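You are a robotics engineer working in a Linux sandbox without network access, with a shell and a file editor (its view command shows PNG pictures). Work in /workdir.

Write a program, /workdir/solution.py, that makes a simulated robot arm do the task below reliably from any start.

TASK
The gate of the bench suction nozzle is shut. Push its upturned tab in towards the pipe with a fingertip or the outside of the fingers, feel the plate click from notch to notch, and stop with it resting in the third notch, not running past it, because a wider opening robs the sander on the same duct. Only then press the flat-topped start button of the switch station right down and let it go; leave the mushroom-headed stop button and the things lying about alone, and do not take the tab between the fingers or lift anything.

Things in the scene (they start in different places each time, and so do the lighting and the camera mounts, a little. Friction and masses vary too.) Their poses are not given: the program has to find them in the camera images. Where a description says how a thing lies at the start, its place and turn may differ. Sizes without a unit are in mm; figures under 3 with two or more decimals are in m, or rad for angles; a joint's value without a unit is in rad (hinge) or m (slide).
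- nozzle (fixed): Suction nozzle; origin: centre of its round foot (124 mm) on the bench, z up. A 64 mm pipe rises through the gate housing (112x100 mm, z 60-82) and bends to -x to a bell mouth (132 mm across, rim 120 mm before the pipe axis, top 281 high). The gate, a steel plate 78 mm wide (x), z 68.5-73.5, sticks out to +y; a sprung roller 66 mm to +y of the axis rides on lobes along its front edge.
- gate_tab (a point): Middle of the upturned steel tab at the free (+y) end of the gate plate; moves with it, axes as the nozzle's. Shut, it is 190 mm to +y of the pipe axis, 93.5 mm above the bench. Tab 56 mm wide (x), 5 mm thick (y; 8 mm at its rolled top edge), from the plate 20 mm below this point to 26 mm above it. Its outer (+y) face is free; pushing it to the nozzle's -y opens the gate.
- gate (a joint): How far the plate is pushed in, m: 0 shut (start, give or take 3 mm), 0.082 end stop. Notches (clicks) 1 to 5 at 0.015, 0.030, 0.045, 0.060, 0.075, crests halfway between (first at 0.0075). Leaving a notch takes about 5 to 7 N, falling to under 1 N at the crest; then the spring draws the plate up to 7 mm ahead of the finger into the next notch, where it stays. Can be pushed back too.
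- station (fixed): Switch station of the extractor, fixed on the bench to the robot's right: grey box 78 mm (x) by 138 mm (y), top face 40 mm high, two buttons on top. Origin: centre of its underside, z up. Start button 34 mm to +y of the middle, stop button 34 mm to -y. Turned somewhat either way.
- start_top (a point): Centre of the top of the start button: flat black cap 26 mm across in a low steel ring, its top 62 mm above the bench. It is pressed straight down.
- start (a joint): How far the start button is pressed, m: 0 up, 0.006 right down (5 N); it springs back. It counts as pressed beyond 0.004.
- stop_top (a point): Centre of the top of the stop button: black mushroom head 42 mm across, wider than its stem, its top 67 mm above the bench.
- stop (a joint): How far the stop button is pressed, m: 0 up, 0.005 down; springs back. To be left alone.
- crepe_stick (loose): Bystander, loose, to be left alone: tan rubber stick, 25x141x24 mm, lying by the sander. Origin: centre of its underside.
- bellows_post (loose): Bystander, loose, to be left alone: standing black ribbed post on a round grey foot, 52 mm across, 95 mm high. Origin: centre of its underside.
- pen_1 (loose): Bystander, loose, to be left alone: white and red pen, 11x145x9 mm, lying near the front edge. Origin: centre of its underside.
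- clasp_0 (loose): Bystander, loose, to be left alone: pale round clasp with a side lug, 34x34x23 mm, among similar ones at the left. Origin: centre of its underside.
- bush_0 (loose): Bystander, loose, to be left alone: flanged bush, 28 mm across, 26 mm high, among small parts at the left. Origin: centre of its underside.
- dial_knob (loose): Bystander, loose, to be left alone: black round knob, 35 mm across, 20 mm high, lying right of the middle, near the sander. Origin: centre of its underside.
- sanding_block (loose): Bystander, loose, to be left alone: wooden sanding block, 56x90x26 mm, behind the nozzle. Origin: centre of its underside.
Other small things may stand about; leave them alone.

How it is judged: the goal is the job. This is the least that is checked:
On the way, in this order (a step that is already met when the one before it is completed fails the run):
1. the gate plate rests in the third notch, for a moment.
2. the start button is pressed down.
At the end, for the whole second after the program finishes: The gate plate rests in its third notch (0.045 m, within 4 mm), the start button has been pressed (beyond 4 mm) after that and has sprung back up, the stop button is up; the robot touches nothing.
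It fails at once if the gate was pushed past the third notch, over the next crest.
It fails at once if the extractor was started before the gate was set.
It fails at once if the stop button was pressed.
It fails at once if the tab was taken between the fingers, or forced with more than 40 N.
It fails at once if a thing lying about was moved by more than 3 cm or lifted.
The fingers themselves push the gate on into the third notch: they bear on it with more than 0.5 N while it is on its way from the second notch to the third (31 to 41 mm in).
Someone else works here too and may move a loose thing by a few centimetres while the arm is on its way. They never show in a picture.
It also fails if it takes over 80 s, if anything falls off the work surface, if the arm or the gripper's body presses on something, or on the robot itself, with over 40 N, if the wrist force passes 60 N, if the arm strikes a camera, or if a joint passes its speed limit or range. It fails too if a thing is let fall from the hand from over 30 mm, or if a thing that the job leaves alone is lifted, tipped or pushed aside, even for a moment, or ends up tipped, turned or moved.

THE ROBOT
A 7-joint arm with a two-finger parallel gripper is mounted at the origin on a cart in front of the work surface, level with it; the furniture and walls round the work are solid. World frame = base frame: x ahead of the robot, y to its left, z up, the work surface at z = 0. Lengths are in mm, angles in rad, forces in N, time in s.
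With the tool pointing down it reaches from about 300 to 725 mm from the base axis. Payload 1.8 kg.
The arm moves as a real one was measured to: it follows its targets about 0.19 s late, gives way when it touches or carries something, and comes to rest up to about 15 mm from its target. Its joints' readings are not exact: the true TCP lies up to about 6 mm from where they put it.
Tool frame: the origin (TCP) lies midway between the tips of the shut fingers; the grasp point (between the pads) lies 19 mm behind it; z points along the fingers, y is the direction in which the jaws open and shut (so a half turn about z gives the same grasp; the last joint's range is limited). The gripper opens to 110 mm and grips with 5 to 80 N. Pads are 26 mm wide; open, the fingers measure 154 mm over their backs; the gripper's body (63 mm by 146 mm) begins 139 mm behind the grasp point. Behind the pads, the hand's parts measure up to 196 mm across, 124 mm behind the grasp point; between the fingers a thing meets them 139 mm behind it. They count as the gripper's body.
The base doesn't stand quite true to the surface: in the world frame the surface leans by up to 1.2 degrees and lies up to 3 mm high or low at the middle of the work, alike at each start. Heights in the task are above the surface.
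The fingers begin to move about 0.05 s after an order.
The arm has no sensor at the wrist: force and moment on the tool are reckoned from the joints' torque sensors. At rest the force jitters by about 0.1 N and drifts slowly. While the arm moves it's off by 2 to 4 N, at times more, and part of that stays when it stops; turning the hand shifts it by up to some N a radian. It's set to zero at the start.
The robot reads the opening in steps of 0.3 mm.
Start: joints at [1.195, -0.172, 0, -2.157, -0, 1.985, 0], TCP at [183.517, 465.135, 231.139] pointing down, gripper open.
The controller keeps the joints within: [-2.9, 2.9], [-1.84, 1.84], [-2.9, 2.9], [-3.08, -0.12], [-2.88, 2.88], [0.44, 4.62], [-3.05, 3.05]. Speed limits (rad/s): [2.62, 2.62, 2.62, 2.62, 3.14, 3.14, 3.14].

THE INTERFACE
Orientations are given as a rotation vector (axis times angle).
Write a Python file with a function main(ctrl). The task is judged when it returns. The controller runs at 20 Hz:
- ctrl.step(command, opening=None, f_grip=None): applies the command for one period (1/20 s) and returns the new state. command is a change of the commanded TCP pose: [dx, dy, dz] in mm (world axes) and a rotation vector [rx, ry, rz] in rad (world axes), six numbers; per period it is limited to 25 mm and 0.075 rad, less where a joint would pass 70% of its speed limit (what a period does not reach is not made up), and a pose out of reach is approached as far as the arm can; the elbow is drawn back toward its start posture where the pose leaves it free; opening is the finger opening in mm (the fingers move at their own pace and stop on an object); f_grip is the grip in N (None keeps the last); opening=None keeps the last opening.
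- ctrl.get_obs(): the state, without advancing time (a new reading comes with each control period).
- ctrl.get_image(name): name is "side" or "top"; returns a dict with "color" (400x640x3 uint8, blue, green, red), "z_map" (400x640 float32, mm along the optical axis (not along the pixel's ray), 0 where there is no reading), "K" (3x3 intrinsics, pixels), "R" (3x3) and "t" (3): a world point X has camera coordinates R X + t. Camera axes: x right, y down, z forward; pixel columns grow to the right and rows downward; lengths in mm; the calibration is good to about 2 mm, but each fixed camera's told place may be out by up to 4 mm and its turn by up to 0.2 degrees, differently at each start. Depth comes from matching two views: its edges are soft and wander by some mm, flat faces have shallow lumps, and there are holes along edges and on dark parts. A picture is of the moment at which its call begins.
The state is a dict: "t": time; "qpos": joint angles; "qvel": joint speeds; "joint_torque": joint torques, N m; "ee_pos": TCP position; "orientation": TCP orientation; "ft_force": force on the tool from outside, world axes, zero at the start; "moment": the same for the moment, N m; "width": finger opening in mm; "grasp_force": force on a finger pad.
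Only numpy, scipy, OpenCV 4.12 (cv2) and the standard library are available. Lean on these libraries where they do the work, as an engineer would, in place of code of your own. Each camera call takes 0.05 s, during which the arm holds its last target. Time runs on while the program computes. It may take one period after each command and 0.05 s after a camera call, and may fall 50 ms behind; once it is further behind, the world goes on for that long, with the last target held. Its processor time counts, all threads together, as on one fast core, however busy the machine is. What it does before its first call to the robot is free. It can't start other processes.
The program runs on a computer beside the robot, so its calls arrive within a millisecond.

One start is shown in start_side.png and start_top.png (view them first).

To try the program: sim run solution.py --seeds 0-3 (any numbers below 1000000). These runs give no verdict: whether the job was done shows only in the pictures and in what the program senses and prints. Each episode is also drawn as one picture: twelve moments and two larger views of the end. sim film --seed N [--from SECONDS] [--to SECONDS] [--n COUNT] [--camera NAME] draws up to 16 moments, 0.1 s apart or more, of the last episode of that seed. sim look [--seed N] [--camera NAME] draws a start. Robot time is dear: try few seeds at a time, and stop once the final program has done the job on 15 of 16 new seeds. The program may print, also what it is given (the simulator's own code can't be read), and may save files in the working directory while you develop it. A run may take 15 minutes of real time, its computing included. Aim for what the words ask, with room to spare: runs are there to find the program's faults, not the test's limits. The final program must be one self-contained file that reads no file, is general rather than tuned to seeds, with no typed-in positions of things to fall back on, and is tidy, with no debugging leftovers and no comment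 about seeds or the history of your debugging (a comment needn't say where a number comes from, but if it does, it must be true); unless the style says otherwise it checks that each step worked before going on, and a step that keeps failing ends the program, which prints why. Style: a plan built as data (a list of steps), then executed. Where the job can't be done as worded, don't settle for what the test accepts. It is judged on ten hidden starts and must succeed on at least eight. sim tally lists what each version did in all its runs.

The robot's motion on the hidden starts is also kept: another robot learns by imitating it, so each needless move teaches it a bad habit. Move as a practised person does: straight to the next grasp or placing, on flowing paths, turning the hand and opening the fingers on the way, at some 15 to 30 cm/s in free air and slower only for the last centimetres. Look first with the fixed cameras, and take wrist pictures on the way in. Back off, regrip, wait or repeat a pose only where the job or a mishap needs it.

View /workdir/start_side.png

View /workdir/start_top.png

```bash
cd /workdir; ls -la; sim --help; nproc; python3 -c "import matplotlib; print(matplotlib.__version__)"
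```

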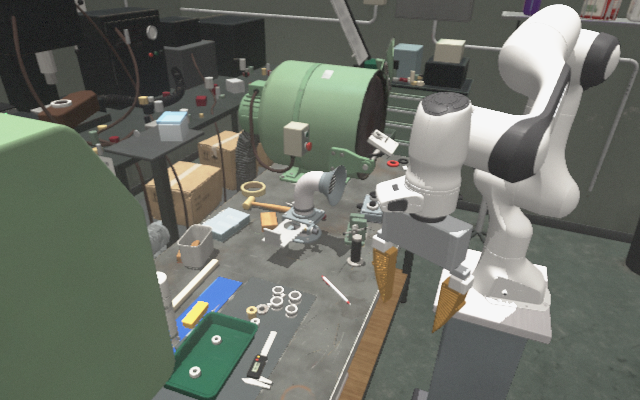

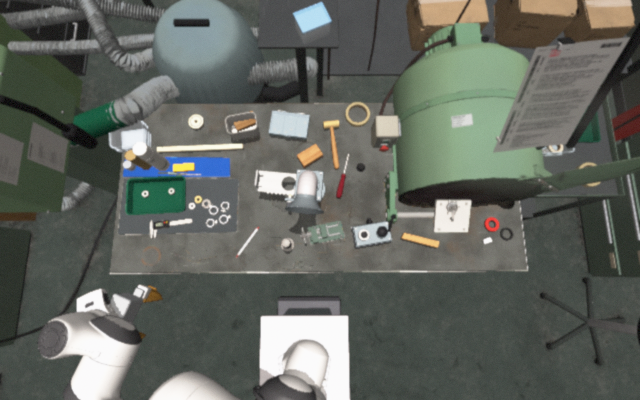

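```text
total 796
drwxr-xr-x  3 agent agent   4096 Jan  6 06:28 .
drwxr-xr-x 23 root  root    4096 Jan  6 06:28 ..
drwxr-xr-x  2 agent agent   4096 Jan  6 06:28 pics
-rw-r--r--  1 agent agent 403428 Jan  1  1970 start_side.png
-rw-r--r--  1 agent agent 395849 Jan  1  1970 start_top.png
usage: sim [-h] {run,look,film,tally} ...

positional arguments:
  {run,look,film,tally}

options:
  -h, --help            show this help message and exit
4
Traceback (most recent call last):
  File "<string>", line 1, in <module>
    import matplotlib; print(matplotlib.__version__)
    ^^^^^^^^^^^^^^^^^
ModuleNotFoundError: No module named 'matplotlib'
```

```bash
cd /workdir; sim run --help; sim look --help; sim film --help; ls pics
mkdir -p data; cat > grab.py <<'E'
import numpy as np, pickle, os
def main(ctrl):
    d={n:ctrl.get_image(n) for n in ("side","top")}
    d['top2']=ctrl.get_image('top');d['side2']=ctrl.get_image('side')
    d['obs']=ctrl.get_obs()
    print(d['obs'])
    for n in ('side','top'): print(d[n]['K'],d[n]['R'],-d[n]['R'].T@d[n]['t'])
    key="%.3f"%(-d['top']['R'].T@d['top']['t'])[0]
    print(key)
    pickle.dump(d,open('/workdir/data/g_%s.pkl'%key,'wb'))
E
sim run grab.py --seeds 0-3; ls data pics
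```

```text
usage: sim run [-h] [--seeds SEEDS] [--film] program

positional arguments:
  program

options:
  -h, --help     show this help message and exit
  --seeds SEEDS
  --film
usage: sim look [-h] [--seed SEED] [--camera CAMERA]

options:
  -h, --help       show this help message and exit
  --seed SEED
  --camera CAMERA
usage: sim film [-h] [--seed SEED] [--from START] [--to STOP] [--n N]
                [--camera CAMERA]

options:
  -h, --help       show this help message and exit
  --seed SEED
  --from START
  --to STOP
  --n N
  --camera CAMERA
seed 0: ran (1.5 s)
  peaks (forces smoothed over 0.04 s; joint_speed as a share of its limit): {'wrist_N': 0.09, 'joint_speed': 0.0}
  printed:
    {'t': 0.2, 'qpos': array([ 1.19500145e+00, -1.72942034e-01, -1.01063391e-03, -2.15615794e+00,
            1.03000493e-05,  1.98556668e+00,  1.08597779e-05]), 'qvel': array([-1.69462669e-04,  5.56223791e-04, -1.44989122e-05,  8.00711314e-04,
            1.06816374e-04,  3.89528050e-04,  1.11616570e-04]), 'joint_torque': array([ -0.10226932, -26.80728873,  -0.26911947,  24.8346744 ,
             0.71698289,   2.61071754,  -0.05481517]), 'ee_pos': array([184.16387207, 465.47335088, 232.05567568]), 'orientation': array([-2.59696707, -1.7652491 , -0.00289048]), 'ft_force': array([-0.12923302, -0.05745257,  0.04561044]), 'moment': array([-0.00407787,  0.01135252,  0.00736843]), 'grasp_force': 0.0, 'width': 110.376}
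    [[431.64688138   0.         318.13585336]
     [  0.         431.64688138 211.74426346]
     [  0.           0.           1.        ]] [[-0.94044835 -0.3396511  -0.0139294 ]
     [-0.15783678  0.47258674 -0.86703479]
     [ 0.30107217 -0.81320287 -0.49805285]] [ 124.77323097 1115.85118148  812.56014071]
    [[365.92623194   0.         317.50658404]
     [  0.         365.92623194 197.57981852]
     [  0.           0.           1.        ]] [[-0.00312184 -0.9999496  -0.00954242]
     [-0.97961761  0.00497467 -0.20080982]
     [ 0.20084717  0.00872102 -0.97958377]] [ 318.51839248  -52.378186   1373.35792572]
    318.518
seed 1: ran (1.5 s)
  peaks (forces smoothed over 0.04 s; joint_speed as a share of its limit): {'wrist_N': 0.09, 'joint_speed': 0.0}
  printed:
    {'t': 0.2, 'qpos': array([ 1.19498117e+00, -1.72926431e-01, -1.00009848e-03, -2.15615889e+00,
           -1.21373012e-05,  1.98556554e+00, -2.66685442e-06]), 'qvel': array([ 9.61173827e-05, -7.40688713e-05,  1.61010843e-04,  2.57235815e-04,
            2.20380924e-04, -8.53090562e-05,  1.11619342e-04]), 'joint_torque': array([ -0.0864663 , -26.85503847,  -0.247385  ,  24.89020314,
             0.72083482,   2.56048187,  -0.03533537]), 'ee_pos': array([184.17368942, 465.46691207, 232.04731403]), 'orientation': array([-2.59697946, -1.76528152, -0.00288731]), 'ft_force': array([-0.02676866, -0.03644783, -0.01115274]), 'moment': array([-0.00149476, -0.00427677,  0.00706863]), 'grasp_force': 0.0, 'width': 110.376}
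    [[431.64688138   0.         318.13585336]
     [  0.         431.64688138 211.74426346]
     [  0.           0.           1.        ]] [[-0.94547864 -0.32559811 -0.00748393]
     [-0.16121643  0.48786274 -0.85790396]
     [ 0.28298304 -0.80992334 -0.51375557]] [ 142.38623005 1120.80458206  835.51057937]
    [[365.92623194   0.         317.50658404]
     [  0.         365.92623194 197.57981852]
     [  0.           0.           1.        ]] [[-0.01908639 -0.99979959 -0.0060402 ]
     [-0.9840946   0.01985308 -0.17653234]
     [ 0.17661688  0.00257477 -0.98427631]] [ 320.75701863  -63.7920031  1370.33117558]
    320.757
seed 2: ran (1.5 s)
  peaks (forces smoothed over 0.04 s; joint_speed as a share of its limit): {'wrist_N': 0.09, 'joint_speed': 0.0}
  printed:
    {'t': 0.2, 'qpos': array([ 1.19499601e+00, -1.72949507e-01, -1.00829930e-03, -2.15617054e+00,
            6.78757690e-06,  1.98556866e+00,  1.56558151e-06]), 'qvel': array([ 5.33412503e-04,  4.10466159e-04, -2.90306358e-04, -9.37681425e-05,
            4.53900848e-04,  2.25968946e-04,  9.55397145e-05]), 'joint_torque': array([ -0.07767768, -26.79741099,  -0.25208862,  24.88225143,
             0.71456197,   2.59341447,  -0.11117294]), 'ee_pos': array([184.16484851, 465.46873793, 232.05362161]), 'orientation': array([-2.59696434, -1.76526161, -0.00288959]), 'ft_force': array([-0.06242596, -0.20779485, -0.06459531]), 'moment': array([ 0.01332364,  0.0022171 , -0.00622847]), 'grasp_force': 0.0, 'width': 110.376}
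    [[431.64688138   0.         318.13585336]
     [  0.         431.64688138 211.74426346]
     [  0.           0.           1.        ]] [[-0.93922016 -0.3426241  -0.02177654]
     [-0.15736696  0.48602153 -0.85966198]
     [ 0.30512478 -0.80398495 -0.51039893]] [ 146.89199844 1114.57674592  830.15983175]
    [[365.92623194   0.         317.50658404]
     [  0.         365.92623194 197.57981852]
     [  0.           0.           1.        ]] [[-0.02864043 -0.99941485 -0.01869969]
     [-0.98040403  0.03173344 -0.19442458]
     [ 0.19490422  0.01276484 -0.98073921]] [ 305.37597975  -70.64556759 1396.95184383]
    305.376
seed 3: ran (1.5 s)
  peaks (forces smoothed over 0.04 s; joint_speed as a share of its limit): {'wrist_N': 0.09, 'joint_speed': 0.0}
  printed:
    {'t': 0.2, 'qpos': array([ 1.19498440e+00, -1.72931009e-01, -1.01358440e-03, -2.15617089e+00,
            1.35184795e-06,  1.98556193e+00, -6.63192442e-06]), 'qvel': array([ 3.13076096e-04,  5.62233865e-04,  6.31988804e-05, -7.40976561e-04,
            4.57780528e-04,  6.08848867e-04,  4.08409394e-04]), 'joint_torque': array([ -0.17691782, -26.81084629,  -0.29013277,  24.7965147 ,
             0.73106254,   2.51204933,  -0.08159043]), 'ee_pos': array([184.1724225 , 465.46105338, 232.04359893]), 'orientation': array([-2.59698475, -1.76526325, -0.00286003]), 'ft_force': array([-0.14748862, -0.06450132,  0.15994217]), 'moment': array([0.00443984, 0.01796224, 0.01158086]), 'grasp_force': 0.0, 'width': 110.376}
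    [[431.64688138   0.         318.13585336]
     [  0.         431.64688138 211.74426346]
     [  0.           0.           1.        ]] [[-0.92633397 -0.37592771  0.02416054]
     [-0.21276575  0.46919837 -0.85707854]
     [ 0.31086349 -0.7990815  -0.51461893]] [ 124.48469355 1111.26587274  826.555747  ]
    [[365.92623194   0.         317.50658404]
     [  0.         365.92623194 197.57981852]
     [  0.           0.           1.        ]] [[-0.01240846 -0.99977922 -0.01695725]
     [-0.98292936  0.01530905 -0.18334529]
     [ 0.18356441  0.01439274 -0.98290231]] [ 320.84132751  -71.14588531 1392.22673197]
    320.841
4 run
data:
g_305.376.pkl
g_318.518.pkl
g_320.757.pkl
g_320.841.pkl

pics:
```

```bash
cd /workdir; cat > viz.py <<'E'
import numpy as np,cv2,pickle,glob,sys
def cloud(im):
    z=im['z_map'];K=im['K'];v,u=np.indices(z.shape)
    P=np.stack([(u-K[0,2])/K[0,0]*z,(v-K[1,2])/K[1,1]*z,z],-1)
    return (P-im['t'])@im['R'], z>0
rows=[];rows2=[]
for f in sorted(glob.glob('data/g_*.pkl')):
    d=pickle.load(open(f,'rb'))
    for n,box,rr in (('top',(230,140,410,270),rows),('side',(230,150,410,280),rows2)):
        im=d[n];W,ok=cloud(im)
        h=cv2.applyColorMap(np.clip((W[...,2]+20)/170*255,0,255).astype(np.uint8),cv2.COLORMAP_TURBO);h[~ok]=0
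        x0,y0,x1,y1=box
        rr.append(np.hstack([cv2.resize(a[y0:y1,x0:x1],None,fx=5,fy=5,interpolation=i) for a,i in ((im['color'],cv2.INTER_CUBIC),(h,0))]))
cv2.imwrite('t1.png',np.vstack(rows[:2]));cv2.imwrite('t2.png',np.vstack(rows[2:]));cv2.imwrite('s1.png',np.vstack(rows2[:2]));cv2.imwrite('s2.png',np.vstack(rows2[2:]))
E
python3 viz.py
```

View /workdir/t1.png

View /workdir/s1.png

View /workdir/t2.png

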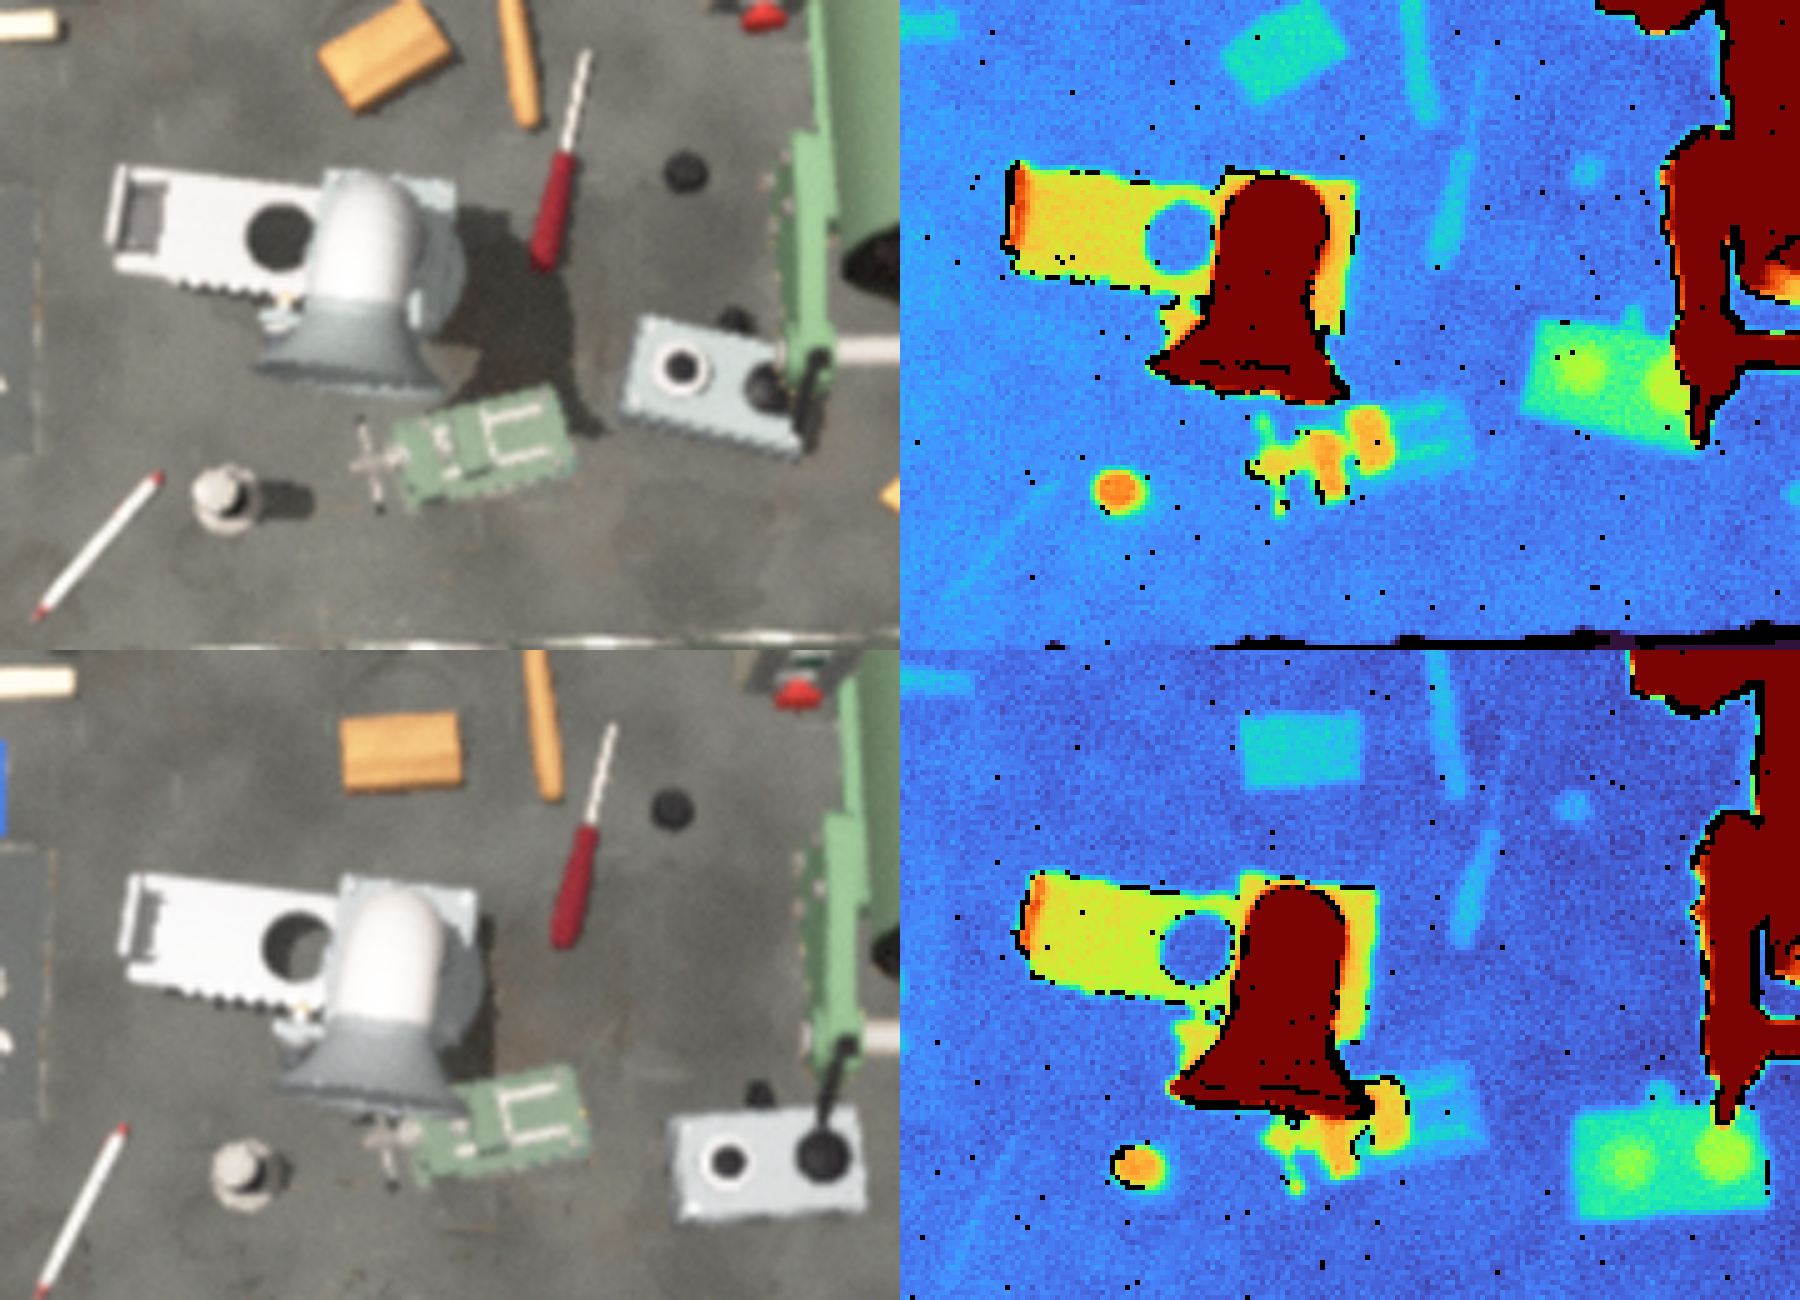

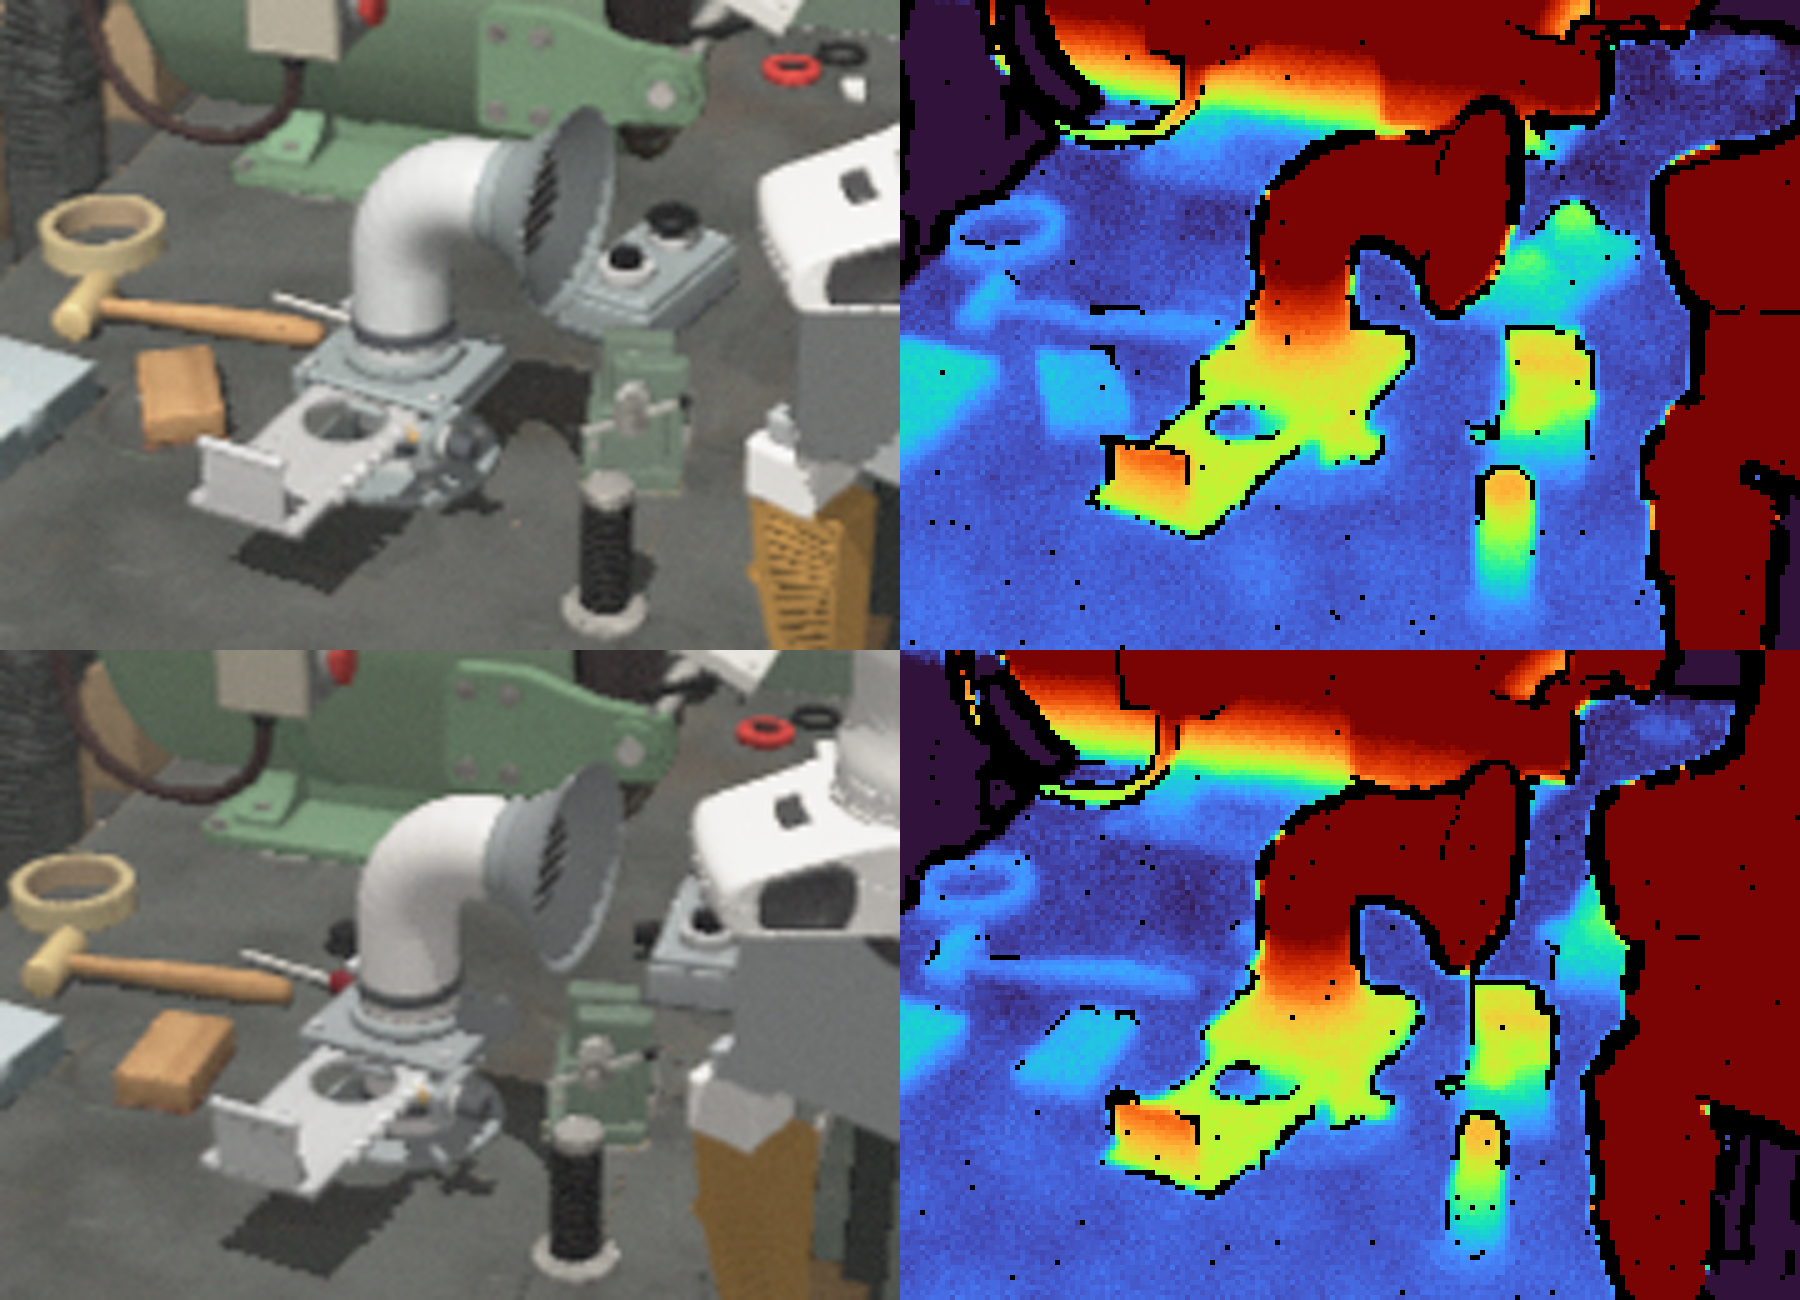

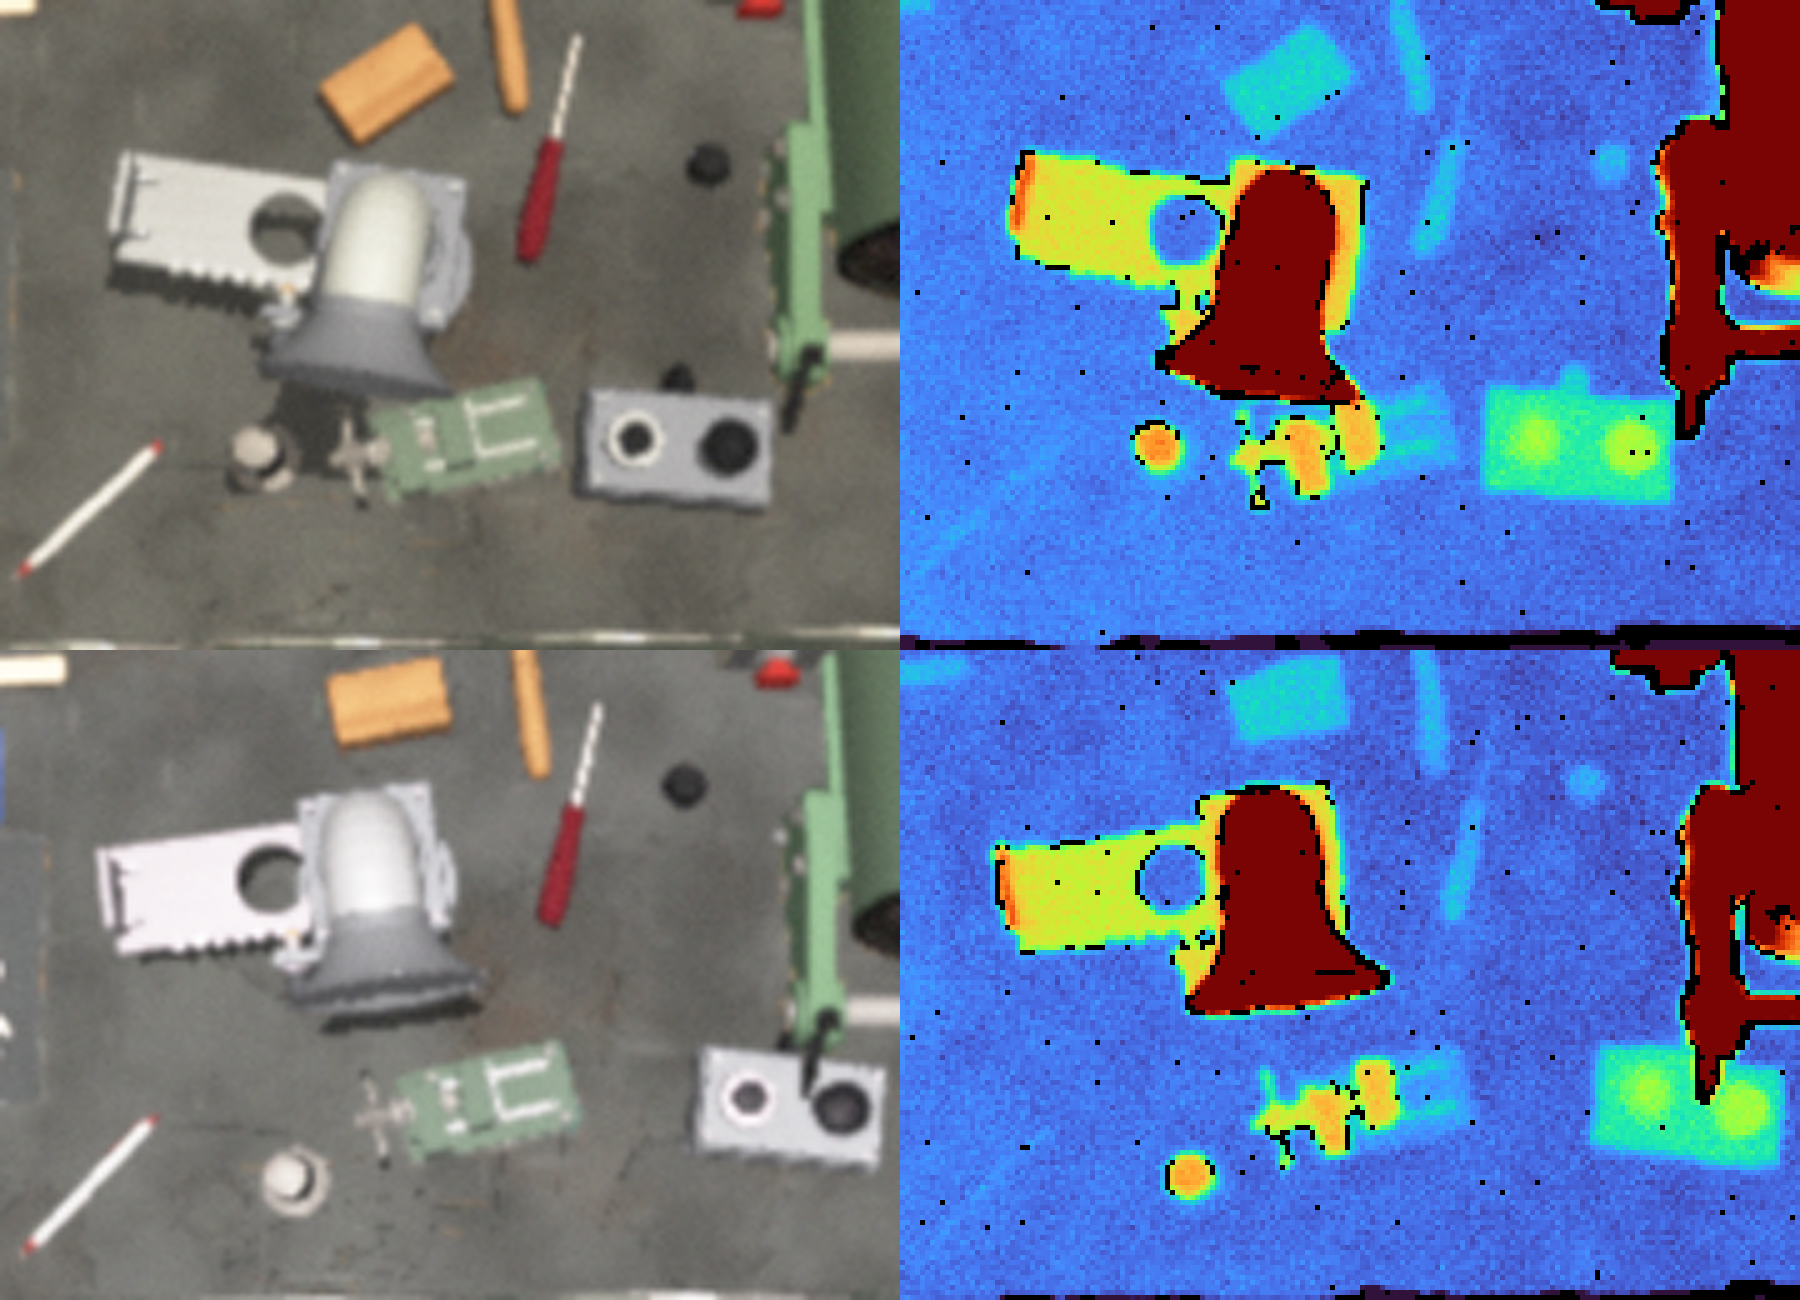

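```bash
cd /workdir; cat > ortho.py <<'E'
import numpy as np,cv2,pickle,glob,sys
def cloud(im):
    z=im['z_map'];K=im['K'];v,u=np.indices(z.shape)
    P=np.stack([(u-K[0,2])/K[0,0]*z,(v-K[1,2])/K[1,1]*z,z],-1)
    return (P-im['t'])@im['R'], z>0
for k,f in enumerate(sorted(glob.glob('data/g_*.pkl'))[:1]):
    d=pickle.load(open(f,'rb'))
    P=[];C=[]
    for n in ('top','side'):
        W,ok=cloud(d[n]);P.append(W[ok]);C.append(d[n]['color'][ok])
    P=np.vstack(P);C=np.vstack(C)
    m=(P[:,2]>-30)&(P[:,2]<700)&(P[:,0]>100)&(P[:,0]<900)&(abs(P[:,1])<600);P=P[m];C=C[m]
    o=np.argsort(P[:,2]);P=P[o];C=C[o]
    H=cv2.applyColorMap(np.clip(P[:,2]/500*255,0,255).astype(np.uint8)[:,None],cv2.COLORMAP_TURBO)[:,0]
    s=1.5
    img=np.zeros((1200,1800,3),np.uint8)
    for p,c in zip(P,H): cv2.circle(img,(int((600-p[1])*s),int((900-p[0])*s)),3,c.tolist(),-1)
    for x in range(100,901,100): cv2.line(img,(0,int((900-x)*s)),(1800,int((900-x)*s)),(200,200,200));cv2.putText(img,str(x),(0,int((900-x)*s)),0,.6,(255,255,255))
    for y in range(-600,601,100): cv2.line(img,(int((600-y)*s),0),(int((600-y)*s),1200),(200,200,200));cv2.putText(img,str(y),(int((600-y)*s),20),0,.6,(255,255,255))
    cv2.imwrite('o.png',img)
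    m=(P[:,1]<-200)&(P[:,1]>-450)
    img=np.zeros((1100,1200,3),np.uint8)
    for p,c in zip(P[m],C[m]): cv2.circle(img,(int((p[0]-100)*s),int((700-p[2])*s)),2,c.tolist(),-1)
    for x in range(100,901,100): cv2.line(img,(int((x-100)*s),0),(int((x-100)*s),1100),(90,90,90));cv2.putText(img,str(x),(int((x-100)*s),20),0,.6,(255,255,255))
    for z in range(0,701,100): cv2.line(img,(0,int((700-z)*s)),(1200,int((700-z)*s)),(90,90,90));cv2.putText(img,str(z),(0,int((700-z)*s)),0,.6,(255,255,255))
    cv2.imwrite('o2.png',img)
    cv2.imwrite('o3.png',cv2.resize(d['side']['color'][60:360,330:560],None,fx=4,fy=4,interpolation=cv2.INTER_CUBIC))
E
python3 ortho.py
```

View /workdir/o.png

View /workdir/o2.png

View /workdir/o3.png

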